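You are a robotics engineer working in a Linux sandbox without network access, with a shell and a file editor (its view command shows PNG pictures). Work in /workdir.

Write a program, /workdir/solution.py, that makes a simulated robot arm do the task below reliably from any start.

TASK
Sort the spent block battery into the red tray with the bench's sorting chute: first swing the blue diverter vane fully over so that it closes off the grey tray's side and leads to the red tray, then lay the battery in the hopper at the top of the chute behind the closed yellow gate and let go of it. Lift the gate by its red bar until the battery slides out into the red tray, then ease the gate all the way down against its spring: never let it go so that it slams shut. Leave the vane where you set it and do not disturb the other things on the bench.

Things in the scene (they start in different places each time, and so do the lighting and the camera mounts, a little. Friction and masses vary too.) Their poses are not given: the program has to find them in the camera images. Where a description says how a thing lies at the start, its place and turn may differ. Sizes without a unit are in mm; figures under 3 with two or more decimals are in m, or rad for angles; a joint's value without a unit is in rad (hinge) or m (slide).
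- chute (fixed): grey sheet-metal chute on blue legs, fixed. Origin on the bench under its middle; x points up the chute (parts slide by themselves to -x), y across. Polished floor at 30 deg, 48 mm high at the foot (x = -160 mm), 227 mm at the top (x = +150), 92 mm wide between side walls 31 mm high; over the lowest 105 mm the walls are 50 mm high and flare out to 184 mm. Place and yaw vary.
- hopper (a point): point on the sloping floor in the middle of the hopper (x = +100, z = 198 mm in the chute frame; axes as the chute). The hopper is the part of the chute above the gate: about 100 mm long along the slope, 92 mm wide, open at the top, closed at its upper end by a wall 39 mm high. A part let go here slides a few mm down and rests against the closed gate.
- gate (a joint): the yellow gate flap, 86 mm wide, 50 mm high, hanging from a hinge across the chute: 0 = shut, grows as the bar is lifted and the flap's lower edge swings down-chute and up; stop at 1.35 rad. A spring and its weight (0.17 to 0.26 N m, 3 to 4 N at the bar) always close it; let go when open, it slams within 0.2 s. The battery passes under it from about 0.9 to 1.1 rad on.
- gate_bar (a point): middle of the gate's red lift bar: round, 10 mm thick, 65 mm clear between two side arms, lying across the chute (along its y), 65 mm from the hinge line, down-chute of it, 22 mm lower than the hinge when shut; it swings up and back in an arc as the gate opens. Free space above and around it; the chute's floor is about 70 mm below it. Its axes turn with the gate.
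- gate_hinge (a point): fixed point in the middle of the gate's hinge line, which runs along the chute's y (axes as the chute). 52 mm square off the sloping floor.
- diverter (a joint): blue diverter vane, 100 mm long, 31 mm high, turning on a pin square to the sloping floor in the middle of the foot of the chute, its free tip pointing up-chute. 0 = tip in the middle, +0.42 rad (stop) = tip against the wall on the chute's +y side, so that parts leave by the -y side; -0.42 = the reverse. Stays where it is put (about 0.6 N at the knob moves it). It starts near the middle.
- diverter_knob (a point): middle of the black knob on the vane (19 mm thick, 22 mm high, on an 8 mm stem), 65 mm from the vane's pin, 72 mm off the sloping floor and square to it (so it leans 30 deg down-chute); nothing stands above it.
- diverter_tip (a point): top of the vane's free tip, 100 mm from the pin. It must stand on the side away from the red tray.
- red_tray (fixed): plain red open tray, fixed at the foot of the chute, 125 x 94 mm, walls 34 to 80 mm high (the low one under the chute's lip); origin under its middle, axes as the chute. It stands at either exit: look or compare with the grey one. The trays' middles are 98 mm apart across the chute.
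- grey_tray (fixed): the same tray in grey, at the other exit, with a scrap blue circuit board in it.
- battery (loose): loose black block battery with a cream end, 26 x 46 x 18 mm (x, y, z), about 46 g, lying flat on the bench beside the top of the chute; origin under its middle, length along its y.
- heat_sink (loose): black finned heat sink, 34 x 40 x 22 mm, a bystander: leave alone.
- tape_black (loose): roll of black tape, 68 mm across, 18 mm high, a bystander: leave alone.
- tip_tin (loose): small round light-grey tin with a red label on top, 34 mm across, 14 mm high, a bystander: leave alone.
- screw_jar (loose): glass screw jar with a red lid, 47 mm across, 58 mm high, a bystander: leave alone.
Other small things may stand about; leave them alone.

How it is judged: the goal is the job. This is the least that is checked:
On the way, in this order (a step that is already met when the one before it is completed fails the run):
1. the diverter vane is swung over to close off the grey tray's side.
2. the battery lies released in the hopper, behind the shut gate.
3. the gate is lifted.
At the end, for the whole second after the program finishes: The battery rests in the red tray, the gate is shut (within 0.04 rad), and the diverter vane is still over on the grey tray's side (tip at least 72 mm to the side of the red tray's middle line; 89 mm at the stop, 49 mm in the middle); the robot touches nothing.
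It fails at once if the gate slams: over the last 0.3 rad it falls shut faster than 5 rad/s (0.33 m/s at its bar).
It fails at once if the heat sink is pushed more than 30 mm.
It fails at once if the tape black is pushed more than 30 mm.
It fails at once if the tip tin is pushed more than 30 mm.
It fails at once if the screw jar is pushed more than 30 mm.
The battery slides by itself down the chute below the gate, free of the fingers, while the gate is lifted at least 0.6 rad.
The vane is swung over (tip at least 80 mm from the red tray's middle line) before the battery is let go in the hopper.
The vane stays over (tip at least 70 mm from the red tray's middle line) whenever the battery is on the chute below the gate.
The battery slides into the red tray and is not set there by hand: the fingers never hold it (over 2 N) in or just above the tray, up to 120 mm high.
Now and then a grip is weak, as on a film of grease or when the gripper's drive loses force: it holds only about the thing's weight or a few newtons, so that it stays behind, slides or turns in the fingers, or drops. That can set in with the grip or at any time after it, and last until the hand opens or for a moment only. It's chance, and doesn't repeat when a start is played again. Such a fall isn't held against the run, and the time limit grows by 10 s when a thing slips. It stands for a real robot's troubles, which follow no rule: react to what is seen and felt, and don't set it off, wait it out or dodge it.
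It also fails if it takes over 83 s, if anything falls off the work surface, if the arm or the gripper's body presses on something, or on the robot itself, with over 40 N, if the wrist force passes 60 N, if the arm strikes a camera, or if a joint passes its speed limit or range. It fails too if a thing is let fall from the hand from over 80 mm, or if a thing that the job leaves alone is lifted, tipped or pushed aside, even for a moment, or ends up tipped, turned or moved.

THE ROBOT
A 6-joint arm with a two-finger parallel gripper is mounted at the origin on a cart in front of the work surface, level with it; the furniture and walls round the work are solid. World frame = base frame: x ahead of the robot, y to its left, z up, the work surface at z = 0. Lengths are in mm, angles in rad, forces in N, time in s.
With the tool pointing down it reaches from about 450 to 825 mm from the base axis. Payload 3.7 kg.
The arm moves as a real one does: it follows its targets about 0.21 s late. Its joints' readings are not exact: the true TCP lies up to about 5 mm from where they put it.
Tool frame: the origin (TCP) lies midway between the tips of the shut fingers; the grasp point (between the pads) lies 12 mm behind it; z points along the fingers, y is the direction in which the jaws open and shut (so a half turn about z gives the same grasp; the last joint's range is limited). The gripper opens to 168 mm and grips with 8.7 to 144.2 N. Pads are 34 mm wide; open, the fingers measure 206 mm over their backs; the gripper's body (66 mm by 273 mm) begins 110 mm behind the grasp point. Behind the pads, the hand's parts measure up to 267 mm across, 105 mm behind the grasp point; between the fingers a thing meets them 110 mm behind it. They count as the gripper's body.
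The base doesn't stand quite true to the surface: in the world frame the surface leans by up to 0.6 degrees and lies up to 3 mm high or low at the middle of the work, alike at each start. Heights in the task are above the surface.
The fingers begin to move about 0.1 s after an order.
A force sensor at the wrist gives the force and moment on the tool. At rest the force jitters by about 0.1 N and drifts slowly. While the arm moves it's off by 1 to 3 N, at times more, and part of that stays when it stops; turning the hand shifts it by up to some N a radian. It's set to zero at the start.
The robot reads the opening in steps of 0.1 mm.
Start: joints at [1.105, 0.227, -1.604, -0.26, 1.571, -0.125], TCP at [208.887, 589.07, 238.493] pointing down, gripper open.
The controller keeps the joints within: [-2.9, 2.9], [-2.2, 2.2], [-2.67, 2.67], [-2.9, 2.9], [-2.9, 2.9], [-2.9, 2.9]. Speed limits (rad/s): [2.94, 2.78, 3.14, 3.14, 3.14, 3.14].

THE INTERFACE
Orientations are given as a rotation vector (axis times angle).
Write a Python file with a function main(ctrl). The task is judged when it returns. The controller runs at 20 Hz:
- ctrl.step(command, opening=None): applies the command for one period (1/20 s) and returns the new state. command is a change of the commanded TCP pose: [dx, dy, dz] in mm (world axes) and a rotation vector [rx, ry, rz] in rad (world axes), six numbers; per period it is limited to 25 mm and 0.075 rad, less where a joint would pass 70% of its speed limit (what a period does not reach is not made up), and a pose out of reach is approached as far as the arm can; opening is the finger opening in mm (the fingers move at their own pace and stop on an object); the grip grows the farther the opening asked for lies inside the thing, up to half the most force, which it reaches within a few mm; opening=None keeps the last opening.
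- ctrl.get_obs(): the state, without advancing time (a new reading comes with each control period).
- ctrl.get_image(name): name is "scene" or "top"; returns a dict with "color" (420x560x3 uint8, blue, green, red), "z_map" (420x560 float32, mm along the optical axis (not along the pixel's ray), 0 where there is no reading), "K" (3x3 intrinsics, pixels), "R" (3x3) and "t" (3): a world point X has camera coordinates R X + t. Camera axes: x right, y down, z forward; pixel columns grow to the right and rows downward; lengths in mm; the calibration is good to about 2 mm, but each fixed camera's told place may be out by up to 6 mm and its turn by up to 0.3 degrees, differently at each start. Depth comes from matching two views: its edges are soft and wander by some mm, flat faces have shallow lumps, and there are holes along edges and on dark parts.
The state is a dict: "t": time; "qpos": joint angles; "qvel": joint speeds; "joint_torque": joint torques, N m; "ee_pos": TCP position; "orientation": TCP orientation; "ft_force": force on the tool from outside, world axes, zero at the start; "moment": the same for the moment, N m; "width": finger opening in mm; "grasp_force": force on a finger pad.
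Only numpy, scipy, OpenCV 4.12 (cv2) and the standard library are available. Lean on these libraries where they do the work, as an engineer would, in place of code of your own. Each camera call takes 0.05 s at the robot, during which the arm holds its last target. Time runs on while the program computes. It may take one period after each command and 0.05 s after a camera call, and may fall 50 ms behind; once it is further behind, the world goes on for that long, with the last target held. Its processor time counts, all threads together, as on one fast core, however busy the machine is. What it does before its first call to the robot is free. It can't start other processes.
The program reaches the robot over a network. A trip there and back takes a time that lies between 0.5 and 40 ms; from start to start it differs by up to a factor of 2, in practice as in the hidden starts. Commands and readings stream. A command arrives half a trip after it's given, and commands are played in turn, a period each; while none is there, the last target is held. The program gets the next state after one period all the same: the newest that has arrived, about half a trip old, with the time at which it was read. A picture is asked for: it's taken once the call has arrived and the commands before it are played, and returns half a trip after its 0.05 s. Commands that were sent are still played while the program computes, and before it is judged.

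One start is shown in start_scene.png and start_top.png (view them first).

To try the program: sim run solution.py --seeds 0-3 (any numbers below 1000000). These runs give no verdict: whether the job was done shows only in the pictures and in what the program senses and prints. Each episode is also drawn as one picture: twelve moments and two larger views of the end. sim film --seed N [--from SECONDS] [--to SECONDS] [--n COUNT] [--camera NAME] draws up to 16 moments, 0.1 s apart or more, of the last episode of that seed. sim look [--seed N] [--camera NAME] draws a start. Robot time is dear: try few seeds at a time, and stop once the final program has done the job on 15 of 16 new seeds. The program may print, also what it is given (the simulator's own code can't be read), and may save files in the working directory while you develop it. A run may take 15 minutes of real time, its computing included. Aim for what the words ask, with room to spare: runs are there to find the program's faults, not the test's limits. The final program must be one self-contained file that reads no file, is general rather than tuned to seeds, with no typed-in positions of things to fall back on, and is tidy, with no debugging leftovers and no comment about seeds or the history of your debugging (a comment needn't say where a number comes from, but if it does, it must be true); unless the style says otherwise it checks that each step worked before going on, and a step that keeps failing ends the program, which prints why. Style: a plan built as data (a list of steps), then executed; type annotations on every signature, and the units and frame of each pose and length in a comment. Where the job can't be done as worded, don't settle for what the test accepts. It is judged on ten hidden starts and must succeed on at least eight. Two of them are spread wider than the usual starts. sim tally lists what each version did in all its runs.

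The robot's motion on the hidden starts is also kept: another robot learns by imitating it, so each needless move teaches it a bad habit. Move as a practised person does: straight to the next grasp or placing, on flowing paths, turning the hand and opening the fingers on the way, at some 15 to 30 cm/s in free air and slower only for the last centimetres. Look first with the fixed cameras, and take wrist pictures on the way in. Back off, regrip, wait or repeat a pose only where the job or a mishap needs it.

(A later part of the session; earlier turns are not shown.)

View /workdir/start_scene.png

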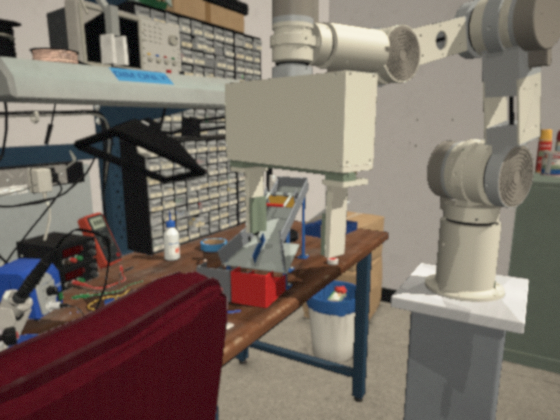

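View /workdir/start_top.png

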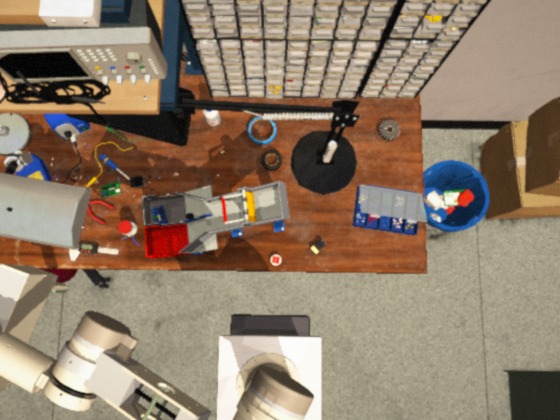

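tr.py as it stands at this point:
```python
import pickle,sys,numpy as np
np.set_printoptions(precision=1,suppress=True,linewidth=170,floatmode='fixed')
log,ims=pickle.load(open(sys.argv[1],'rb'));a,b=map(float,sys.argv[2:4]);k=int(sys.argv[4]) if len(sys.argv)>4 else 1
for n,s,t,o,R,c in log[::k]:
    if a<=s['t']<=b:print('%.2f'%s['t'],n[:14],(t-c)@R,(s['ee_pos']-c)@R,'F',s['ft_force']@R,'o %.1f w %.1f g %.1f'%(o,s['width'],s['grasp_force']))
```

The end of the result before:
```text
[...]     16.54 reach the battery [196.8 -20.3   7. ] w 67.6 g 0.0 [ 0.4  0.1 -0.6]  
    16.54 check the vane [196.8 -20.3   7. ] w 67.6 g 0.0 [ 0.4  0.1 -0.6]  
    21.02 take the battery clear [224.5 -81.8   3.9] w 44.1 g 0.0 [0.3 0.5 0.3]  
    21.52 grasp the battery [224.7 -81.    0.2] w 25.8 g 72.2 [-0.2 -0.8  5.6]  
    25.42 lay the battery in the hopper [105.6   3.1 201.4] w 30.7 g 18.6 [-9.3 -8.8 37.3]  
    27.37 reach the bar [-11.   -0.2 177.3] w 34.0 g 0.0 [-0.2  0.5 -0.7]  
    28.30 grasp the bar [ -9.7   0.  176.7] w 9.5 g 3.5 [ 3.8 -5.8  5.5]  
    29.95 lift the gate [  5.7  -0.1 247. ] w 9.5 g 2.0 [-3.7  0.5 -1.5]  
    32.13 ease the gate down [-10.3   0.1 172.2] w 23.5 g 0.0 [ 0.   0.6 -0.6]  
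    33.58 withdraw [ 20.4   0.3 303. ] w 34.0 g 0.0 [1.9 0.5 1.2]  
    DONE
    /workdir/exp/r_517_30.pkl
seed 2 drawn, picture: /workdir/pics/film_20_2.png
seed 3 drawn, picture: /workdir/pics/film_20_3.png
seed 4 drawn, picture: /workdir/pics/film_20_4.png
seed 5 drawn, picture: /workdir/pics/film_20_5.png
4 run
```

```bash
cd /workdir; python3 tr.py exp/r_517_30.pkl 8.2 10 2| cut -c1-6,21-;echo; python3 tr.py exp/r_517_30.pkl 24.5 25.7| cut -c1-6,21-; echo; python3 tr.py exp/r_517_30.pkl 27.8 32 2| cut -c1-6,21-; echo;python3 tr.py exp/r_547_74.pkl 19.9 24.2 | cut -c1-6,21-;echo; python3 tr.py exp/r_547_74.pkl 13.1 14 | cut -c1-6,21-
```

View /workdir/pics/film_20_5.png

```text
8.28 r[219.7 -88.5 199.0] [ 199.3 -106.0  207.3] F [ 0.3 -0.9 -0.3] o 67.0 w 63.9 g 0.0
8.38 r[214.7 -68.3 193.1] [ 210.8 -100.4  205.8] F [ 1.8 -1.2 -0.3] o 67.6 w 66.3 g 0.0
8.47 r[206.6 -46.2 185.7] [215.5 -88.8 202.5] F [ 1.0 -1.1  0.8] o 67.6 w 67.3 g 0.0
8.57 r[200.9 -30.4 175.1] [214.0 -71.4 197.2] F [-0.3  0.9  1.0] o 67.6 w 67.6 g 0.0
8.68 r[197.6 -21.4 161.4] [208.6 -52.4 189.0] F [0.2 1.6 0.2] o 67.6 w 67.6 g 0.0
8.78 r[196.7 -19.1 144.3] [203.0 -36.8 177.8] F [-0.0  3.3  0.9] o 67.6 w 67.6 g 0.0
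8.88 r[196.7 -19.1 126.1] [199.3 -26.5 164.2] F [-0.1  1.6  1.4] o 67.6 w 67.6 g 0.0
8.97 r[196.7 -19.1 108.0] [198.1 -20.7 149.3] F [0.8 0.8 0.7] o 67.6 w 67.6 g 0.0
9.07 r[196.7 -19.1  89.8] [197.6 -18.6 132.6] F [ 0.8 -0.0  0.8] o 67.6 w 67.6 g 0.0
9.18 r[196.7 -19.1  71.6] [197.5 -17.8 115.0] F [ 0.3 -0.3  1.3] o 67.6 w 67.6 g 0.0
9.28 r[196.7 -19.1  53.4] [197.5 -17.4  97.0] F [ 0.9 -0.1  0.2] o 67.6 w 67.6 g 0.0
9.38 r[196.7 -19.1  37.4] [197.4 -17.2  78.9] F [-0.7  0.3  0.1] o 67.6 w 67.6 g 0.0
9.47 r[196.7 -19.1  25.2] [197.3 -17.3  60.9] F [ 0.9 -0.6 -0.1] o 67.6 w 67.6 g 0.0
9.57 r[197.1 -17.5  52.3] [196.9 -17.8  44.4] F [ 0.9 -0.5 -0.8] o 67.6 w 67.6 g 0.0
9.68 r[197.1 -17.5  52.3] [195.5 -20.3  32.2] F [-0.2 -0.7 -5.7] o 74.6 w 67.6 g 0.0
9.78 r[197.1 -17.5  52.3] [195.5 -20.4  36.5] F [ 0.9 -0.2 -1.4] o 74.6 w 72.4 g 0.0
9.88 r[197.1 -17.5  57.9] [197.8 -15.9  46.6] F [0.6 0.4 2.3] o 74.6 w 74.3 g 0.0
9.97 r[197.1 -17.5  70.9] [197.7 -16.1  49.5] F [0.5 0.2 0.4] o 74.6 w 74.6 g 0.0

24.52  [101.6  -0.0 212.5] [ 96.4   0.0 214.9] F [ 0.2  0.6 -1.3] o 25.6 w 26.1 g 21.7
24.57  [102.2  -0.0 211.3] [ 97.6  -0.1 212.6] F [-0.0  0.8 -1.3] o 25.6 w 26.1 g 21.7
24.62  [102.7  -0.0 210.6] [ 98.8  -0.3 210.5] F [ 0.1  0.8 -1.2] o 25.6 w 26.1 g 21.7
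24.67  [103.0  -0.0 209.9] [ 99.8  -0.3 208.6] F [-0.0  0.8 -1.1] o 25.6 w 26.1 g 21.7
24.72  [103.4  -0.0 209.3] [100.7  -0.4 207.1] F [-0.3  0.8 -1.1] o 25.6 w 26.1 g 21.7
24.77  [103.7  -0.0 208.7] [101.4  -0.4 205.8] F [-0.3  0.9 -1.0] o 25.6 w 26.1 g 21.7
24.82  [104.1  -0.0 208.1] [102.0  -0.4 204.9] F [ 0.0  0.9 -0.8] o 25.6 w 26.1 g 21.7
24.87  [104.4  -0.0 207.5] [102.4  -0.3 204.2] F [ 0.1  0.9 -0.8] o 25.6 w 26.1 g 21.7
24.92  [104.8  -0.0 206.9] [102.8  -0.2 203.6] F [-0.3  0.6 -0.7] o 25.6 w 26.1 g 21.7
24.97  [105.1  -0.0 206.3] [103.2  -0.2 203.0] F [-0.3  0.8 -0.4] o 25.6 w 26.1 g 21.7
25.02  [105.5  -0.0 205.7] [103.5  -0.2 202.3] F [-0.2  0.7 -0.4] o 25.6 w 26.1 g 21.7
25.07  [105.8  -0.0 205.1] [103.9  -0.2 201.7] F [-0.4  0.8 -0.7] o 25.6 w 26.1 g 21.8
25.12  [106.2  -0.0 204.5] [104.2  -0.2 201.0] F [-0.3  0.9 -0.2] o 25.6 w 26.1 g 21.7
25.17  [106.5  -0.0 203.9] [104.5   0.1 200.7] F [-9.6 -6.0 15.6] o 25.6 w 26.1 g 26.0
25.22  [104.2   0.1 201.1] [104.6   0.6 200.7] F [-8.5 -3.2 12.6] o 25.6 w 26.1 g 23.6
25.27  [104.2   0.1 201.1] [104.7   1.1 200.8] F [-11.5  -4.6  17.9] o 32.8 w 26.1 g 23.6
25.32  [104.2   0.1 201.1] [104.7   1.7 200.7] F [-14.6  -8.6  27.4] o 32.8 w 26.1 g 28.2
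25.37  [104.2   0.1 201.1] [104.8   2.4 200.8] F [-10.7  -7.7  32.3] o 32.8 w 27.2 g 14.8
25.42  [104.2   0.1 201.1] [105.6   3.1 201.4] F [-9.3 -8.8 37.3] o 32.8 w 30.7 g 18.6
25.47 [103.8   0.1 201.8] [105.7   3.6 201.5] F [-10.1  -9.3  40.2] o 32.8 w 32.0 g 20.2
25.52 [103.0   0.1 203.3] [105.7   3.8 201.5] F [-10.2  -9.4  40.7] o 32.8 w 32.4 g 20.4
25.57 [101.7   0.1 205.5] [105.6   3.9 201.5] F [-8.9 -8.0 39.7] o 32.8 w 32.6 g 19.6
25.62 [100.0   0.1 208.5] [105.6   3.8 201.5] F [-6.1 -0.7 35.0] o 32.8 w 32.7 g 17.0
25.67 [ 97.4   0.1 212.9] [105.3   3.5 201.4] F [-4.5  7.3 21.2] o 32.8 w 32.7 g 10.1

27.85 [-10.4   0.0 182.7] [-10.8  -0.2 176.4] F [-0.2  0.6 -0.4] o 14.0 w 17.4 g 0.0
27.95 [-10.4   0.0 182.7] [-10.7  -0.2 176.3] F [-0.2  0.6 -0.4] o 12.0 w 15.0 g 0.0
28.05 [-10.4   0.0 182.7] [-10.7  -0.2 176.3] F [-0.4  0.6 -0.3] o 10.0 w 13.0 g 0.0
28.15 [-10.3   0.0 182.7] [-10.4  -0.1 176.5] F [ 3.2 -1.7  1.9] o 9.3 w 10.9 g 1.9
28.25 [-10.2   0.0 182.8] [ -9.8   0.0 176.7] F [ 4.0 -5.4  5.0] o 9.3 w 9.6 g 3.4
28.35 [-10.3   0.0 183.1] [ -9.7   0.0 176.7] F [ 3.7 -6.0  5.6] o 9.3 w 9.5 g 3.5
28.45 [-11.1   0.0 185.4] [ -9.7   0.0 176.7] F [ 3.6 -6.0  5.8] o 9.3 w 9.5 g 3.5
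28.55 [-12.3   0.0 189.8] [ -9.6  -0.2 176.7] F [ 1.3 -0.9  4.6] o 9.3 w 9.5 g 2.3
28.65 [-13.5   0.0 196.3] [-10.0  -0.8 177.8] F [ 0.1  0.5 -2.5] o 9.3 w 9.3 g 0.5
28.75 [-14.1   0.0 204.4] [-11.6  -1.2 181.4] F [-1.3  0.1 -4.4] o 9.3 w 9.3 g 1.6
28.85 [-13.5   0.0 213.5] [-13.5  -1.1 187.7] F [-3.7 -1.1 -4.8] o 9.3 w 9.3 g 2.4
28.95 [-11.5   0.0 222.9] [-14.9  -1.1 195.4] F [-7.0 -2.9 -5.4] o 9.3 w 9.5 g 4.0
29.05 [ -8.2   0.0 231.7] [-15.5  -1.2 203.9] F [-11.9  -2.5  -5.4] o 9.3 w 9.5 g 5.2
29.15 [ -4.1   0.0 239.4] [-15.2  -1.1 213.0] F [-15.9  -3.8  -3.1] o 9.3 w 9.5 g 6.0
29.25 [  0.2   0.0 245.4] [-12.5  -0.8 222.1] F [-12.1  -1.5  -1.4] o 9.3 w 9.5 g 4.3
29.35 [  3.9   0.0 249.7] [ -8.7  -0.5 230.2] F [-12.5  -2.2   0.1] o 9.3 w 9.5 g 4.5
29.45 [  6.4   0.0 252.2] [ -4.5  -0.3 237.0] F [-10.2  -1.3   1.0] o 9.3 w 9.5 g 3.7
29.55 [  7.3   0.0 253.0] [ -0.3  -0.1 242.0] F [-8.3  0.1  0.6] o 9.3 w 9.5 g 3.0
29.65 [  7.3   0.0 253.0] [  2.6  -0.0 245.1] F [-7.4 -0.2  0.4] o 9.3 w 9.5 g 2.7
29.75 [  7.3   0.0 253.0] [  4.2  -0.0 246.6] F [-4.5  0.0 -1.3] o 9.3 w 9.5 g 1.9
29.85 [  7.3   0.0 253.0] [  5.1  -0.1 247.0] F [-3.9  0.9 -2.7] o 9.3 w 9.5 g 2.1
29.95 [  7.3   0.0 253.0] [  5.7  -0.1 247.0] F [-3.7  0.5 -1.5] o 9.3 w 9.5 g 2.0
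30.13  [  6.4   0.0 252.1] [  5.9  -0.1 247.1] F [-6.9 -0.2  0.4] o 9.3 w 9.5 g 2.4
30.23  [  3.7   0.0 249.5] [  5.9  -0.1 247.1] F [-6.9 -0.2  0.5] o 9.3 w 9.5 g 2.4
30.33  [ -0.1   0.0 245.1] [  5.7  -0.1 246.6] F [-6.2  1.6  0.8] o 9.3 w 9.5 g 2.3
30.43  [ -4.5   0.0 238.8] [  3.9   0.0 244.6] F [-4.7 -1.0 -0.5] o 9.3 w 9.5 g 2.1
30.53  [ -8.6   0.0 230.8] [  0.7   0.1 240.6] F [-2.6 -2.6 -2.1] o 9.3 w 9.3 g 1.7
30.63  [-11.8   0.0 221.8] [ -3.4   0.1 234.0] F [-2.3 -1.6 -2.4] o 9.3 w 9.3 g 1.5
30.73  [-13.6   0.0 212.4] [ -7.3   0.1 226.1] F [-1.9  1.1 -3.0] o 9.3 w 9.3 g 1.2
30.83  [-14.1   0.0 203.5] [-10.6   0.1 217.3] F [-1.2  1.4 -2.9] o 9.3 w 9.3 g 1.1
30.93  [-13.5   0.0 195.8] [-12.7  -0.0 208.2] F [-0.7  0.4 -3.4] o 9.3 w 9.3 g 1.1
31.03  [-12.4   0.0 190.1] [-13.5  -0.2 199.4] F [-0.7  1.2 -3.1] o 9.3 w 9.3 g 1.0
31.13  [-11.4   0.0 186.5] [-13.5  -0.3 191.7] F [-0.7  0.4 -2.9] o 9.3 w 9.3 g 1.0
31.23  [-11.1   0.0 185.3] [-13.2  -0.5 185.7] F [-0.0  0.7 -3.5] o 9.3 w 9.3 g 1.0
31.33  [-10.9   0.0 184.9] [-12.3  -0.5 181.8] F [-0.3  1.3 -3.5] o 9.4 w 9.3 g 1.0
31.43  [-10.6   0.0 183.9] [-11.7  -0.4 179.9] F [-0.8 -0.3 -3.1] o 9.4 w 9.3 g 0.9
31.53  [-10.1  -0.0 182.6] [-11.5   0.1 179.4] F [-0.2  0.7  0.3] o 9.4 w 9.3 g 0.1
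31.63  [ -9.7  -0.0 181.3] [-11.0   0.3 178.7] F [0.1 0.3 1.4] o 9.4 w 9.3 g 0.7
31.73  [-10.9   0.4 178.6] [-10.3   0.5 177.6] F [0.3 0.3 4.7] o 9.4 w 9.3 g 1.8
31.83  [-10.9   0.4 178.6] [ -9.7   0.9 176.6] F [ 2.1 -3.3 10.5] o 13.4 w 9.5 g 4.2
31.93  [-10.9   0.4 178.6] [ -9.6   1.4 175.4] F [0.1 1.3 5.0] o 20.3 w 11.1 g 1.7

19.91 [-10.4   0.0 182.7] [-10.8   0.1 183.4] F [ 0.2 -0.4  0.1] o 15.0 w 19.6 g 0.0
19.96 [-10.4   0.0 182.7] [-10.8   0.1 183.3] F [-0.0 -0.4  0.1] o 14.0 w 17.7 g 0.0
20.01 [-10.4   0.0 182.7] [-10.8   0.1 183.3] F [ 0.2 -0.4  0.1] o 13.0 w 16.2 g 0.0
20.06 [-10.4   0.0 182.7] [-10.7   0.1 183.3] F [ 0.1 -0.4  0.2] o 12.0 w 15.2 g 0.0
20.11 [-10.4  -0.0 182.7] [-10.7   0.1 183.2] F [-3.5  0.1 -2.1] o 11.0 w 14.2 g 2.3
20.16 [-10.5   0.0 182.6] [-11.1  -0.0 183.0] F [-7.9  3.3 -4.9] o 10.0 w 13.1 g 4.8
20.21 [-10.7   0.0 182.4] [-11.4  -0.1 182.8] F [-11.6   5.9  -7.0] o 9.3 w 12.3 g 6.6
20.26 [-11.1  -0.0 182.2] [-11.8  -0.1 182.6] F [-14.7   8.3  -8.2] o 9.3 w 11.2 g 8.3
20.31 [-11.5  -0.0 181.9] [-12.2  -0.1 182.4] F [-16.5  10.0  -8.9] o 9.3 w 10.4 g 9.4
20.36 [-11.9  -0.0 181.5] [-12.4  -0.1 182.2] F [-15.0   9.8  -8.3] o 9.3 w 9.9 g 11.2
20.41 [-12.3  -0.0 181.2] [-12.4  -0.1 182.1] F [-12.2  10.1  -7.3] o 9.3 w 9.8 g 15.5
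20.46 [-12.6   0.0 180.9] [-12.3  -0.1 181.9] F [-11.4   8.6  -4.7] o 9.3 w 9.8 g 16.1
20.51 [-12.9   0.0 180.7] [-12.3  -0.1 181.8] F [-8.6  3.7 -1.1] o 9.3 w 9.8 g 16.1
20.56 [-13.1  -0.0 180.6] [-12.3   0.0 181.7] F [-5.1 -1.8  3.1] o 9.3 w 9.8 g 16.2
20.61 [-13.2   0.0 180.5] [-12.2   0.0 181.5] F [-3.7 -4.3  6.2] o 9.3 w 9.8 g 16.3
20.66 [-13.2   0.0 180.5] [-12.2   0.1 181.4] F [-1.8 -7.0  8.7] o 9.3 w 9.8 g 16.4
20.71 [-13.2   0.0 180.5] [-12.1   0.1 181.4] F [-0.5 -8.9 10.6] o 9.3 w 9.8 g 16.5
20.76 [-13.3   0.0 180.8] [-12.1   0.1 181.3] F [  0.5 -10.6  12.2] o 9.3 w 9.8 g 16.6
20.81 [-13.6  -0.0 181.7] [-12.1   0.1 181.3] F [  1.1 -11.5  12.9] o 9.3 w 9.8 g 16.6
20.86 [-14.0   0.0 183.1] [-12.1   0.1 181.3] F [  1.6 -11.4  12.6] o 9.3 w 9.8 g 16.6
20.91 [-14.6   0.0 185.0] [-12.1   0.1 181.4] F [ 1.8 -9.8 10.8] o 9.3 w 9.8 g 16.5
20.96 [-15.2   0.0 187.5] [-12.2   0.0 181.6] F [ 1.8 -6.0  6.0] o 9.3 w 9.8 g 16.3
21.01 [-15.9   0.0 190.5] [-12.3  -0.0 182.0] F [ 1.2  0.1 -2.1] o 9.3 w 9.8 g 16.2
21.06 [-16.4   0.0 194.0] [-12.6  -0.1 182.8] F [ 1.3  2.5 -3.7] o 9.3 w 9.8 g 16.3
21.11 [-16.8  -0.0 197.9] [-13.0  -0.1 184.0] F [ 1.7  3.9 -4.7] o 9.3 w 9.8 g 16.6
21.16 [-17.0   0.0 202.1] [-13.7  -0.1 186.0] F [ 2.3  3.9 -5.3] o 9.3 w 9.8 g 17.4
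21.21 [-16.9   0.0 206.6] [-14.5  -0.1 188.6] F [ 1.3  3.5 -5.1] o 9.3 w 9.8 g 18.2
21.26 [-16.4   0.0 211.2] [-15.4  -0.1 191.9] F [ 0.1  3.0 -5.6] o 9.3 w 9.8 g 18.6
21.31 [-15.6   0.0 215.9] [-16.2  -0.1 195.7] F [-1.2  3.3 -5.5] o 9.3 w 9.8 g 18.8
21.36 [-14.4  -0.0 220.6] [-16.8  -0.1 199.9] F [-2.2  3.0 -5.2] o 9.3 w 9.8 g 18.8
21.41 [-12.9   0.0 225.1] [-17.2  -0.1 204.2] F [-4.1  3.7 -5.8] o 9.3 w 9.8 g 18.7
21.46 [-11.2  -0.0 229.4] [-17.4  -0.1 208.7] F [-4.8  3.3 -5.3] o 9.3 w 9.8 g 18.4
21.51 [ -9.2   0.0 233.5] [-17.3  -0.1 213.4] F [-4.5  5.3 -5.0] o 9.3 w 9.8 g 18.2
21.56 [ -7.0  -0.0 237.1] [-16.8  -0.1 217.9] F [-6.9  4.6 -4.7] o 9.3 w 9.8 g 18.4
21.61 [ -4.9   0.0 240.3] [-16.1  -0.1 222.4] F [-10.2   3.1  -3.6] o 9.3 w 9.8 g 18.5
21.66 [ -2.7  -0.0 243.1] [-15.1  -0.1 226.8] F [-12.8   2.6  -1.4] o 9.3 w 9.8 g 18.4
21.71 [ -0.8   0.0 245.5] [-13.9  -0.1 230.9] F [-14.8   1.9   0.1] o 9.3 w 9.8 g 18.4
21.76 [  1.0   0.0 247.4] [-12.5  -0.2 234.8] F [-16.9   1.7   1.6] o 9.3 w 9.8 g 18.4
21.81 [  2.4   0.0 248.8] [-10.9  -0.2 238.4] F [-18.3   1.0   2.8] o 9.3 w 9.8 g 18.3
21.86 [  3.5   0.0 249.9] [ -9.3  -0.2 241.6] F [-13.1   1.2   2.6] o 9.3 w 9.8 g 18.1
21.91 [  4.1   0.0 250.5] [ -7.1  -0.2 244.3] F [-15.2   0.6   4.9] o 9.3 w 9.8 g 18.2
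21.96 [  4.4   0.0 250.7] [ -5.2  -0.2 246.6] F [-13.9  -0.4   4.2] o 9.3 w 9.8 g 18.1
22.01 [  4.4   0.0 250.7] [ -3.5  -0.2 248.4] F [-13.5  -0.4   4.6] o 9.3 w 9.8 g 18.0
22.06 [  4.4   0.0 250.7] [ -2.2  -0.2 249.8] F [-12.4  -0.8   4.2] o 9.3 w 9.8 g 18.0
22.11 [  4.4   0.0 250.7] [ -1.1  -0.2 250.8] F [-11.8  -1.6   4.0] o 9.3 w 9.8 g 17.9
22.16 [  4.4   0.0 250.7] [ -0.5  -0.2 251.4] F [-11.8  -2.1   4.1] o 9.3 w 9.8 g 18.0
22.21 [  4.4   0.0 250.7] [  0.0  -0.2 251.8] F [-10.8  -2.1   2.4] o 9.3 w 9.8 g 17.4
22.26 [  4.4   0.0 250.7] [  0.4  -0.2 252.0] F [-8.2 -2.6  5.0] o 9.3 w 9.8 g 18.0
22.31 [  4.4   0.0 250.7] [  0.7  -0.1 252.2] F [-10.6  -3.2   4.2] o 9.3 w 9.8 g 18.1
22.36 [  4.4   0.0 250.7] [  0.8  -0.1 252.2] F [-10.3  -2.7   4.3] o 9.3 w 9.8 g 18.1
22.49  [  4.1   0.0 250.5] [  0.9  -0.1 252.3] F [-9.6 -2.9  4.0] o 9.3 w 9.8 g 18.2
22.54  [  3.4   0.0 249.8] [  0.9  -0.1 252.3] F [-9.3 -2.5  3.9] o 9.3 w 9.8 g 18.2
22.59  [  2.3  -0.0 248.8] [  0.9  -0.1 252.3] F [-9.5 -2.4  3.9] o 9.3 w 9.8 g 18.2
22.64  [  0.8   0.0 247.2] [  0.9  -0.1 252.3] F [-9.5 -2.5  3.9] o 9.3 w 9.8 g 18.2
22.69  [ -1.0   0.0 245.2] [  0.9  -0.1 252.3] F [-9.6 -2.6  4.4] o 9.3 w 9.8 g 18.2
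22.74  [ -3.0  -0.0 242.8] [  0.7  -0.1 252.1] F [-10.4  -2.1   6.5] o 9.3 w 9.8 g 18.2
22.79  [ -5.2   0.0 239.9] [  0.1  -0.1 251.5] F [-9.2 -4.1  6.9] o 9.3 w 9.8 g 18.0
22.84  [ -7.4   0.0 236.5] [ -0.8  -0.1 250.3] F [-8.5 -4.2  5.5] o 9.3 w 9.8 g 18.0
22.89  [ -9.6  -0.0 232.7] [ -2.1  -0.1 248.6] F [-6.9 -5.7  4.7] o 9.3 w 9.8 g 18.0
22.94  [-11.6   0.0 228.6] [ -3.7  -0.0 246.5] F [-3.8 -6.3  1.4] o 9.3 w 9.8 g 18.1
22.99  [-13.3  -0.0 224.1] [ -5.4  -0.0 243.9] F [-2.0 -7.3  0.5] o 9.3 w 9.8 g 18.2
23.04  [-14.7   0.0 219.5] [ -7.3   0.0 240.7] F [-1.6 -7.1 -0.4] o 9.3 w 9.8 g 18.3
23.09  [-15.8   0.0 214.8] [ -9.1   0.0 237.2] F [-0.7 -6.4 -0.5] o 9.3 w 9.8 g 18.4
23.14  [-16.5   0.0 210.1] [-10.8   0.1 233.3] F [ 1.0 -6.3  0.0] o 9.3 w 9.8 g 18.4
23.19  [-16.9   0.0 205.6] [-12.5   0.1 229.1] F [-0.1 -4.9 -0.4] o 9.3 w 9.8 g 18.4
23.24  [-17.0   0.0 201.2] [-14.0   0.2 224.8] F [-0.1 -4.8 -0.8] o 9.3 w 9.8 g 18.4
23.29  [-16.8  -0.0 197.2] [-15.3   0.3 220.3] F [-0.3 -5.8 -0.1] o 9.3 w 9.8 g 18.4
23.34  [-16.4   0.0 193.6] [-16.2   0.4 215.6] F [-0.5 -4.2 -0.1] o 9.3 w 9.8 g 18.4
23.39  [-15.9  -0.0 190.4] [-16.7   0.4 210.8] F [-1.3 -3.0 -0.6] o 9.3 w 9.8 g 18.3
23.44  [-15.3   0.0 187.8] [-16.8   0.4 206.2] F [-0.2 -1.4 -0.2] o 9.3 w 9.8 g 18.2
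23.49  [-14.8   0.0 185.7] [-16.8   0.4 201.8] F [-0.0  0.2 -0.5] o 9.3 w 9.8 g 18.5
23.54  [-14.4   0.0 184.2] [-16.7   0.4 198.0] F [ 0.6  0.7 -0.6] o 9.3 w 9.8 g 18.6
23.59  [-14.1   0.0 183.3] [-16.3   0.4 194.6] F [ 1.2  2.2 -0.0] o 9.3 w 9.8 g 18.5
23.64  [-14.0   0.0 183.0] [-15.9   0.4 191.7] F [ 1.5  2.2 -0.4] o 9.3 w 9.8 g 18.2
23.69  [-13.9   0.0 182.9] [-15.4   0.4 189.4] F [ 1.4  2.7 -0.1] o 9.4 w 9.8 g 18.3
23.74  [-13.9   0.0 182.6] [-14.9   0.4 187.5] F [ 1.1  3.2 -0.3] o 9.4 w 9.8 g 18.3
23.79  [-13.7   0.0 182.2] [-14.6   0.4 186.2] F [1.5 2.8 0.3] o 9.4 w 9.8 g 18.3
23.84  [-13.5   0.0 181.7] [-14.3   0.4 185.4] F [2.2 2.6 0.3] o 9.4 w 9.8 g 18.3
23.89  [-13.3   0.0 181.0] [-14.1   0.4 184.8] F [2.4 2.1 0.6] o 9.4 w 9.8 g 18.3
23.94  [-13.1   0.0 180.4] [-14.0   0.4 184.2] F [3.3 1.8 0.7] o 9.4 w 9.8 g 18.3
23.99  [-12.8   0.0 179.7] [-13.8   0.5 183.8] F [ 2.1 -0.7  4.7] o 9.4 w 9.8 g 18.5
24.04  [-12.6   0.0 179.0] [-13.7   0.5 183.4] F [ 1.9 -6.6 11.7] o 9.4 w 9.8 g 18.8
24.09  [-13.9   0.5 183.9] [-13.6   0.6 183.1] F [  1.5 -10.6  17.1] o 9.4 w 9.8 g 18.9
24.14  [-13.9   0.5 183.9] [-13.5   0.6 182.8] F [  0.9 -13.7  21.9] o 10.0 w 9.8 g 19.1
24.19  [-13.9   0.5 183.9] [-13.4   0.7 182.7] F [  0.5 -14.0  22.3] o 13.4 w 9.8 g 19.0

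13.12  [ 198.9 -100.9    6.0] [ 198.9 -100.5   11.1] F [ 0.1 -0.2 -0.0] o 44.0 w 44.1 g 0.0
13.18  [ 198.9 -100.9    6.0] [ 198.8 -100.9    9.3] F [ 0.4 -0.4 -0.5] o 40.0 w 43.9 g 0.0
13.22  [ 198.9 -100.9    6.0] [ 198.8 -101.1    8.1] F [ 0.3 -0.4 -0.6] o 36.0 w 43.9 g 0.0
13.28  [ 198.9 -100.9    6.0] [ 198.8 -101.1    7.4] F [-0.1 -0.3 -0.2] o 32.0 w 43.4 g 0.0
13.32  [ 198.9 -100.9    6.0] [ 198.9 -101.0    7.1] F [ 0.2 -0.3 -0.2] o 29.4 w 40.6 g 0.0
13.38  [ 198.9 -100.9    6.0] [ 198.9 -100.8    7.1] F [ 0.3 -0.1 -0.2] o 26.6 w 37.1 g 0.0
13.43  [ 198.9 -100.9    6.0] [ 199.0 -100.6    7.2] F [ 0.4 -0.3  0.1] o 23.1 w 33.1 g 0.0
13.47  [ 198.9 -100.9    6.0] [ 199.0 -100.4    7.2] F [ 0.3 -0.2  0.1] o 19.1 w 30.1 g 0.0
13.53  [ 198.9 -100.9    6.0] [ 198.9 -100.4    7.2] F [-0.1 -0.1  0.1] o 16.1 w 27.2 g 0.0
13.57  [ 198.9 -100.9    6.0] [ 199.0 -100.4    7.2] F [ 0.3 -1.3  2.8] o 13.2 w 25.8 g 72.1
13.62  [ 198.9 -100.9    6.0] [ 199.0 -100.3    7.2] F [ 0.1 -1.9  5.6] o 11.8 w 25.8 g 72.1
13.68  [ 198.9 -100.9    6.0] [ 199.0 -100.3    7.2] F [-0.1 -2.4  7.6] o 21.8 w 25.8 g 72.1
13.72  [ 198.9 -100.9    6.9] [ 199.0 -100.2    7.2] F [-0.1 -2.5  7.9] o 21.8 w 25.8 g 72.1
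13.78  [ 198.9 -100.9    8.6] [ 199.0 -100.2    7.2] F [-0.3 -2.5  8.2] o 21.8 w 25.8 g 72.1
13.82  [ 198.9 -100.9   11.1] [ 199.0 -100.2    7.2] F [ 0.0 -2.4  7.6] o 21.8 w 25.8 g 72.1
13.88  [ 198.9 -100.9   14.5] [ 198.9 -100.4    7.2] F [0.6 0.9 3.2] o 21.8 w 25.8 g 72.1
13.93  [ 198.9 -100.9   19.6] [ 198.7 -101.1    7.2] F [ 0.2  0.2 -0.2] o 21.8 w 25.8 g 72.1
13.97  [ 198.9 -100.9   26.5] [ 198.4 -102.0    7.8] F [ 0.1 -0.5 -1.5] o 21.8 w 25.8 g 72.1
```

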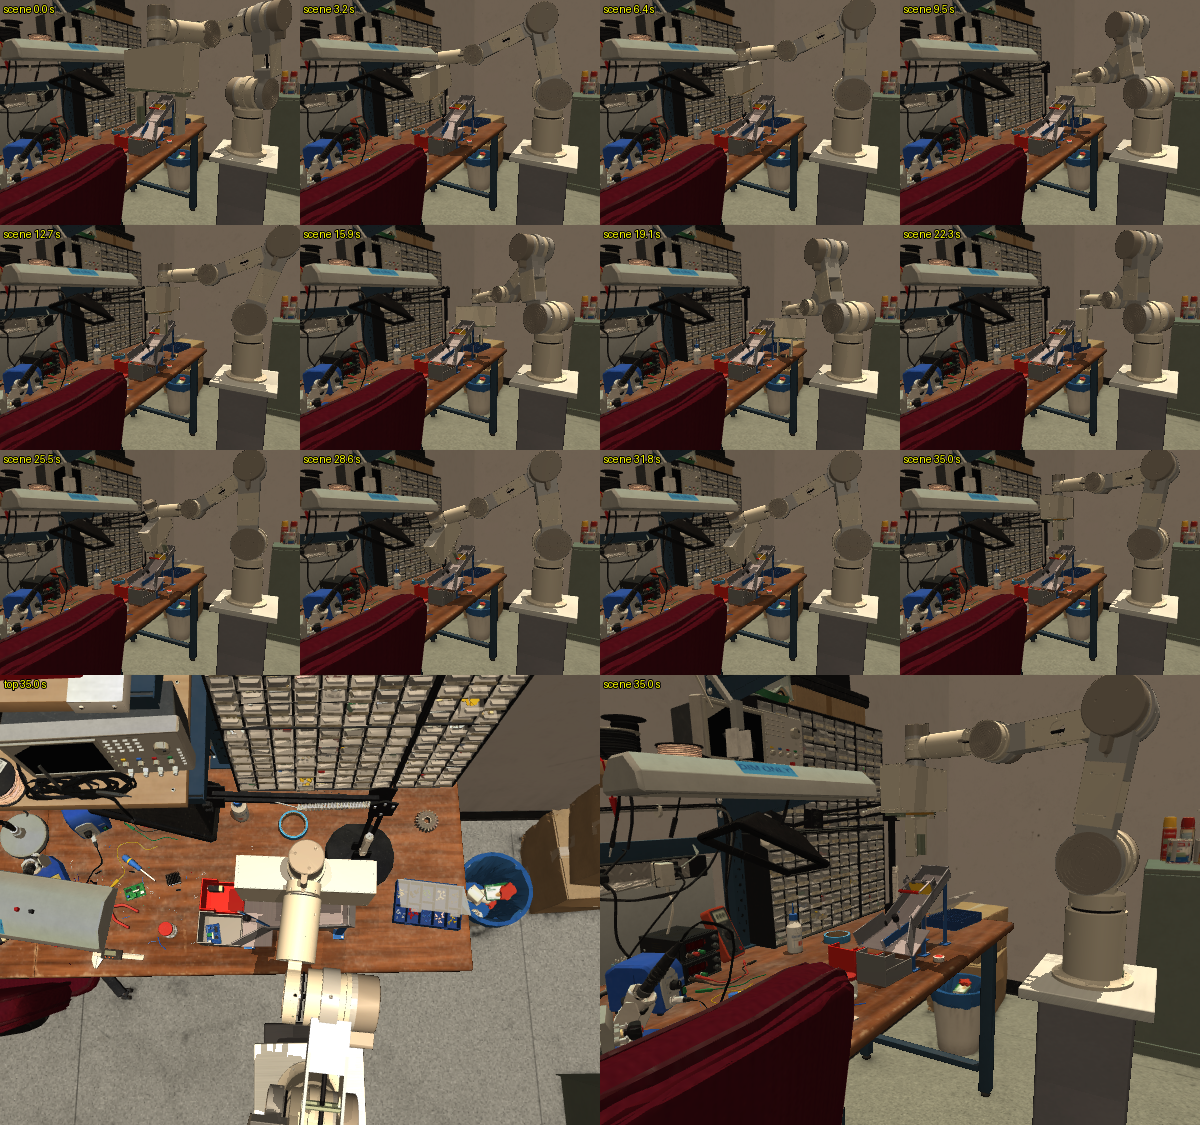

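```bash
cd /workdir; python3 tr.py exp/r_515_73.pkl 16.1 17.6 | cut -c1-6,21-;echo; python3 tr.py exp/r_561_80.pkl 16.3 17.6 | cut -c1-6,21-; echo;  python3 tr.py exp/r_515_73.pkl 12.6 14 | cut -c1-6,21-;python3 tr.py exp/r_561_80.pkl 3.7 5.5 2| cut -c1-6,21-
```

```text
16.11 [-10.4   0.0 182.6] [-10.7   0.1 183.3] F [-0.9  0.0 -0.2] o 12.0 w 15.2 g 0.0
16.16 [-10.4  -0.0 182.6] [-10.7   0.1 183.2] F [-0.9  0.1 -0.2] o 11.0 w 14.2 g 0.0
16.21 [-10.5  -0.0 182.6] [-10.7   0.1 183.2] F [-4.9  0.2 -2.6] o 10.0 w 13.1 g 2.5
16.26 [-10.6  -0.0 182.5] [-11.1  -0.0 183.0] F [-8.1  3.2 -5.6] o 9.3 w 12.1 g 4.6
16.31 [-10.8   0.0 182.4] [-11.4  -0.1 182.9] F [-11.5   5.1  -7.2] o 9.3 w 11.2 g 6.3
16.36 [-11.1   0.0 182.1] [-11.8  -0.1 182.8] F [-14.2   6.4  -8.1] o 9.3 w 10.4 g 7.4
16.41 [-11.5  -0.0 181.9] [-12.0  -0.1 182.7] F [-14.5   7.0  -8.1] o 9.3 w 9.8 g 7.6
16.46 [-11.8  -0.0 181.6] [-12.1  -0.1 182.7] F [-14.2   7.1  -8.1] o 9.3 w 9.6 g 7.5
16.51 [-12.2  -0.0 181.3] [-12.2  -0.1 182.7] F [-12.5   7.3  -7.1] o 9.3 w 9.6 g 6.7
16.56 [-12.5  -0.0 181.0] [-12.3  -0.2 182.6] F [-10.1   7.0  -6.1] o 9.3 w 9.5 g 5.6
16.61 [-12.8   0.0 180.8] [-12.2  -0.2 182.4] F [-8.6  7.0 -5.8] o 9.3 w 9.5 g 4.9
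16.66 [-13.0   0.0 180.6] [-12.2  -0.2 182.2] F [-7.0  6.3 -5.3] o 9.3 w 9.5 g 4.1
16.71 [-13.2  -0.0 180.5] [-12.2  -0.1 182.0] F [-5.8  4.3 -2.5] o 9.3 w 9.5 g 2.7
16.76 [-13.3  -0.0 180.4] [-12.2  -0.0 181.8] F [-4.1  1.9 -0.5] o 9.3 w 9.5 g 1.4
16.81 [-13.4  -0.0 180.3] [-12.2   0.1 181.7] F [-1.6 -1.5  1.4] o 9.3 w 9.3 g 1.2
16.86 [-13.4  -0.0 180.3] [-12.2   0.1 181.6] F [-0.2 -2.4  2.7] o 9.3 w 9.3 g 1.5
16.91 [-13.4  -0.0 180.3] [-12.2   0.2 181.5] F [ 1.5 -4.0  4.3] o 9.3 w 9.3 g 2.3
16.96 [-13.5   0.0 180.6] [-12.3   0.2 181.5] F [ 3.0 -5.5  5.9] o 9.3 w 9.5 g 3.4
17.01 [-13.8   0.0 181.5] [-12.3   0.3 181.4] F [ 3.9 -6.6  6.9] o 9.3 w 9.5 g 4.0
17.06 [-14.3  -0.0 182.9] [-12.3   0.3 181.4] F [ 4.2 -6.9  7.0] o 9.3 w 9.5 g 4.3
17.11 [-14.8  -0.0 184.9] [-12.3   0.2 181.5] F [ 4.6 -6.0  5.9] o 9.3 w 9.5 g 4.0
17.16 [-15.5  -0.0 187.4] [-12.4   0.1 181.7] F [ 4.8 -4.2  3.0] o 9.3 w 9.5 g 3.3
17.21 [-16.1   0.0 190.4] [-12.4   0.0 182.1] F [ 5.2 -1.1 -1.5] o 9.3 w 9.5 g 2.0
17.26 [-16.7  -0.0 193.8] [-12.7  -0.1 182.8] F [ 3.4  0.9 -3.0] o 9.3 w 9.5 g 2.0
17.31 [-17.1   0.0 197.7] [-13.2  -0.1 184.1] F [ 3.6  0.7 -2.7] o 9.3 w 9.3 g 2.3
17.36 [-17.2  -0.0 201.9] [-13.9  -0.1 186.2] F [ 4.1  0.7 -2.6] o 9.3 w 9.5 g 2.8
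17.41 [-17.1  -0.0 206.4] [-14.6  -0.1 188.8] F [ 4.5  0.4 -3.0] o 9.3 w 9.5 g 3.0
17.46 [-16.6   0.0 211.0] [-15.4  -0.2 192.0] F [ 4.6  0.5 -4.0] o 9.3 w 9.5 g 3.5
17.51 [-15.8   0.0 215.7] [-16.1  -0.2 195.6] F [ 1.8  0.4 -4.2] o 9.3 w 9.5 g 4.9
17.56 [-14.7   0.0 220.4] [-16.7  -0.2 199.6] F [ 0.4  0.2 -4.5] o 9.3 w 9.5 g 6.7

16.31 [-10.5  -0.0 182.6] [-11.1   0.0 183.0] F [-7.0  3.3 -3.7] o 11.0 w 14.2 g 4.1
16.36 [-10.6   0.0 182.5] [-11.5  -0.0 182.8] F [-9.6  5.6 -5.9] o 10.0 w 13.1 g 5.7
16.41 [-10.9  -0.0 182.3] [-11.8  -0.1 182.5] F [-12.3   7.8  -7.6] o 9.3 w 12.3 g 7.2
16.46 [-11.3  -0.0 182.0] [-12.2  -0.1 182.3] F [-15.2  10.2  -8.7] o 9.3 w 11.2 g 8.6
16.51 [-11.7  -0.0 181.7] [-12.6  -0.2 182.0] F [-16.2  11.5  -9.3] o 9.3 w 10.4 g 9.1
16.56 [-12.1   0.0 181.4] [-12.8  -0.2 181.9] F [-14.9  11.8  -8.7] o 9.3 w 9.9 g 8.4
16.61 [-12.5   0.0 181.0] [-12.9  -0.2 181.7] F [-12.2  12.1  -7.4] o 9.3 w 9.6 g 9.1
16.66 [-12.8   0.0 180.8] [-12.8  -0.2 181.6] F [-11.5  10.8  -5.1] o 9.3 w 9.6 g 9.5
16.71 [-13.1   0.0 180.5] [-12.8  -0.1 181.5] F [-9.6  7.6 -2.5] o 9.3 w 9.6 g 9.3
16.76 [-13.3   0.0 180.4] [-12.8  -0.0 181.4] F [-7.2  3.1  0.1] o 9.3 w 9.6 g 9.0
16.81 [-13.5   0.0 180.3] [-12.8   0.0 181.3] F [-5.4 -1.0  2.7] o 9.3 w 9.6 g 8.9
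16.86 [-13.5   0.0 180.2] [-12.7   0.1 181.2] F [-4.2 -3.4  5.1] o 9.3 w 9.6 g 8.8
16.91 [-13.5   0.0 180.2] [-12.7   0.1 181.1] F [-3.1 -5.4  7.0] o 9.3 w 9.6 g 8.9
16.96 [-13.5   0.0 180.2] [-12.7   0.1 181.1] F [-2.1 -6.9  8.5] o 9.3 w 9.6 g 8.9
17.01 [-13.6   0.0 180.5] [-12.7   0.1 181.0] F [-1.5 -8.0  9.4] o 9.3 w 9.6 g 8.9
17.06 [-13.9   0.0 181.4] [-12.7   0.1 181.0] F [-1.2 -8.6  9.8] o 9.3 w 9.6 g 8.9
17.11 [-14.4   0.0 182.8] [-12.7   0.1 181.0] F [-1.0 -8.3  9.7] o 9.3 w 9.6 g 8.9
17.16 [-15.0   0.0 184.7] [-12.7   0.1 181.1] F [-0.6 -6.9  8.2] o 9.3 w 9.6 g 9.0
17.21 [-15.6  -0.0 187.2] [-12.7   0.0 181.3] F [ 0.4 -3.8  5.1] o 9.3 w 9.6 g 9.2
17.26 [-16.3   0.0 190.2] [-12.9  -0.0 181.6] F [ 1.4  1.4 -1.1] o 9.3 w 9.6 g 9.8
17.31 [-16.8   0.0 193.7] [-13.1  -0.1 182.2] F [ 1.0  5.7 -4.4] o 9.3 w 9.6 g 10.1
17.36 [-17.2   0.0 197.6] [-13.5  -0.2 183.6] F [ 2.1  5.0 -4.9] o 9.3 w 9.6 g 10.1
17.41 [-17.4   0.0 201.8] [-14.1  -0.3 185.6] F [ 3.1  4.3 -4.7] o 9.3 w 9.6 g 8.9
17.46 [-17.2   0.0 206.3] [-14.8  -0.3 188.4] F [ 4.2  2.6 -4.4] o 9.3 w 9.5 g 7.2
17.51 [-16.8   0.0 210.9] [-15.4  -0.3 191.8] F [ 5.2  1.0 -4.6] o 9.3 w 9.5 g 5.6
17.56 [-16.0  -0.0 215.6] [-15.9  -0.3 195.6] F [ 7.0 -0.6 -3.6] o 9.3 w 9.5 g 5.6

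12.62  [ 86.0  -5.0 239.5] [ 83.5  -5.1 246.6] F [-0.7 -0.1 -0.8] o 25.2 w 25.4 g 64.7
12.68  [ 87.0  -5.0 237.7] [ 84.1  -4.9 245.4] F [-1.2  0.3 -0.5] o 25.2 w 25.8 g 32.7
12.72  [ 88.3  -5.0 235.6] [ 84.6  -4.6 244.3] F [-1.2 -0.0 -0.3] o 25.2 w 25.8 g 30.0
12.78  [ 89.5  -5.0 233.4] [ 85.0  -4.4 243.1] F [-1.1  0.2 -0.1] o 25.2 w 25.8 g 29.8
12.82  [ 90.7  -5.0 231.3] [ 85.6  -4.4 241.5] F [-1.3  0.2 -0.2] o 25.2 w 25.8 g 29.8
12.88  [ 91.9  -5.0 229.2] [ 86.4  -4.5 239.7] F [-1.3  0.3  0.0] o 25.2 w 25.8 g 29.8
12.93  [ 92.9  -5.0 227.5] [ 87.4  -4.6 237.6] F [-0.9 -0.1 -0.2] o 25.2 w 25.8 g 29.8
12.97  [ 93.7  -5.0 226.1] [ 88.6  -4.7 235.4] F [-1.1  0.1 -0.1] o 25.2 w 25.8 g 29.8
13.03  [ 94.4  -5.0 225.0] [ 89.8  -4.8 233.3] F [-1.1 -0.0 -0.3] o 25.2 w 25.8 g 29.8
13.07  [ 94.8  -5.0 224.2] [ 90.9  -4.9 231.3] F [-1.1  0.2 -0.8] o 25.2 w 25.8 g 29.8
13.12  [ 95.2  -5.0 223.6] [ 92.0  -5.0 229.5] F [-0.8  0.2 -1.2] o 25.2 w 25.8 g 29.8
13.18  [ 95.5  -5.0 222.9] [ 92.8  -5.0 228.0] F [-1.1  0.4 -1.1] o 25.2 w 25.8 g 29.8
13.22  [ 95.9  -5.0 222.3] [ 93.6  -5.0 226.7] F [-0.9  0.1 -1.0] o 25.2 w 25.8 g 29.8
13.28  [ 96.2  -5.0 221.7] [ 94.1  -5.0 225.7] F [-1.2  0.0 -0.5] o 25.2 w 25.8 g 29.8
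13.32  [ 96.6  -5.0 221.1] [ 94.6  -4.9 224.9] F [-1.1 -0.2 -0.2] o 25.2 w 25.8 g 29.8
13.38  [ 96.9  -5.0 220.5] [ 95.0  -4.8 224.2] F [-1.3 -0.1 -0.3] o 25.2 w 25.8 g 29.8
13.43  [ 97.3  -5.0 219.9] [ 95.3  -4.7 223.7] F [-3.7  1.0  3.8] o 25.2 w 25.8 g 29.8
13.47  [ 95.0  -4.7 224.1] [ 95.5  -4.4 223.3] F [-5.1  0.0  7.5] o 25.2 w 25.8 g 29.9
13.53  [ 95.0  -4.7 224.1] [ 95.7  -4.1 223.0] F [-6.6 -0.4 11.2] o 32.5 w 25.8 g 30.0
13.57  [ 95.0  -4.7 224.1] [ 95.7  -4.0 222.9] F [-6.6 -0.7 10.0] o 32.5 w 25.8 g 30.0
13.62  [ 95.0  -4.7 224.1] [ 95.8  -4.2 223.0] F [-0.8  0.3  0.7] o 32.5 w 26.4 g 0.0
13.68  [ 95.0  -4.7 224.1] [ 95.9  -4.7 223.0] F [-1.1 -0.3 -0.7] o 32.5 w 30.1 g 0.1
13.72 [ 94.6  -4.7 224.8] [ 96.0  -5.0 223.1] F [-1.1 -0.2 -0.4] o 32.5 w 31.7 g 0.0
13.78 [ 93.8  -4.7 226.3] [ 95.9  -4.9 223.5] F [-0.9 -0.1 -0.3] o 32.5 w 32.3 g 0.0
13.82 [ 92.5  -4.7 228.5] [ 95.7  -4.8 223.9] F [-0.7  0.4 -0.3] o 32.5 w 32.4 g 0.0
13.88 [ 90.8  -4.7 231.5] [ 95.5  -4.8 224.5] F [-0.8  0.1 -0.8] o 32.5 w 32.6 g 0.0
13.93 [ 88.2  -4.7 235.9] [ 95.0  -4.8 225.3] F [-0.7  0.1 -0.6] o 32.5 w 32.6 g 0.0
13.97 [ 84.8  -4.7 241.9] [ 94.3  -4.9 226.6] F [-1.0 -0.1 -0.3] o 32.5 w 32.6 g 0.0
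3.76 s[-130.0  -13.8  137.0] [-130.2  -29.8  138.3] F [ 0.4 -0.5 -0.9] o 0.0 w 0.4 g 0.0
3.86 s[-130.0   -9.2  137.0] [-130.2  -22.8  137.8] F [ 0.9 -2.3 -0.7] o 0.0 w 0.4 g 0.3
3.96 s[-130.0   -7.0  137.0] [-130.2  -15.8  137.9] F [ 1.0 -0.3  0.6] o 0.0 w 0.4 g 0.4
4.06 s[-130.0   -6.2  137.0] [-130.2  -11.1  137.6] F [ 0.5 -0.1  0.7] o 0.0 w 0.4 g 0.3
4.16 s[-130.0   -5.4  137.0] [-130.3   -8.5  137.4] F [-0.3 -0.1 -0.2] o 0.0 w 0.4 g 0.4
4.26 s[-130.0   -4.6  137.0] [-130.3   -7.0  137.5] F [ 0.1 -0.4 -0.8] o 0.0 w 0.4 g 0.3
4.36 s[-130.0   -3.8  137.0] [-130.4   -5.9  137.7] F [ 0.5 -0.7 -0.7] o 0.0 w 0.4 g 0.3
4.46 s[-130.0   -3.0  137.0] [-130.4   -4.9  137.8] F [-0.2 -1.0 -0.3] o 0.0 w 0.4 g 0.3
4.56 s[-130.0   -2.2  137.0] [-130.4   -4.0  137.8] F [-0.5 -0.8 -0.2] o 0.0 w 0.4 g 0.4
4.66 s[-130.0   -1.4  137.0] [-130.3   -3.2  137.7] F [-0.5 -0.7 -0.0] o 0.0 w 0.4 g 0.3
4.76 s[-130.0   -0.6  137.0] [-130.3   -2.4  137.6] F [-0.6 -0.8 -0.4] o 0.0 w 0.4 g 0.3
4.86 s[-130.0    0.2  137.0] [-130.2   -1.6  137.6] F [-0.7 -0.8 -0.3] o 0.0 w 0.4 g 0.4
4.96 s[-130.0    1.0  137.0] [-130.2   -0.8  137.5] F [-0.5 -0.8 -0.5] o 0.0 w 0.4 g 0.4
5.06 s[-130.0    1.8  137.0] [-130.2   -0.0  137.5] F [-0.3 -0.6 -0.5] o 0.0 w 0.4 g 0.4
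5.16 s[-130.0    2.6  137.0] [-130.2    0.8  137.5] F [-0.2 -0.6 -0.6] o 0.0 w 0.4 g 0.4
5.26 s[-130.0    3.4  137.0] [-130.2    1.5  137.4] F [-0.3 -4.5  1.3] o 0.0 w 0.4 g 2.4
5.44 r[-130.4    1.1  138.1] [-130.2    2.3  137.2] F [  1.6 -16.7  11.9] o 0.0 w 0.4 g 8.1
```

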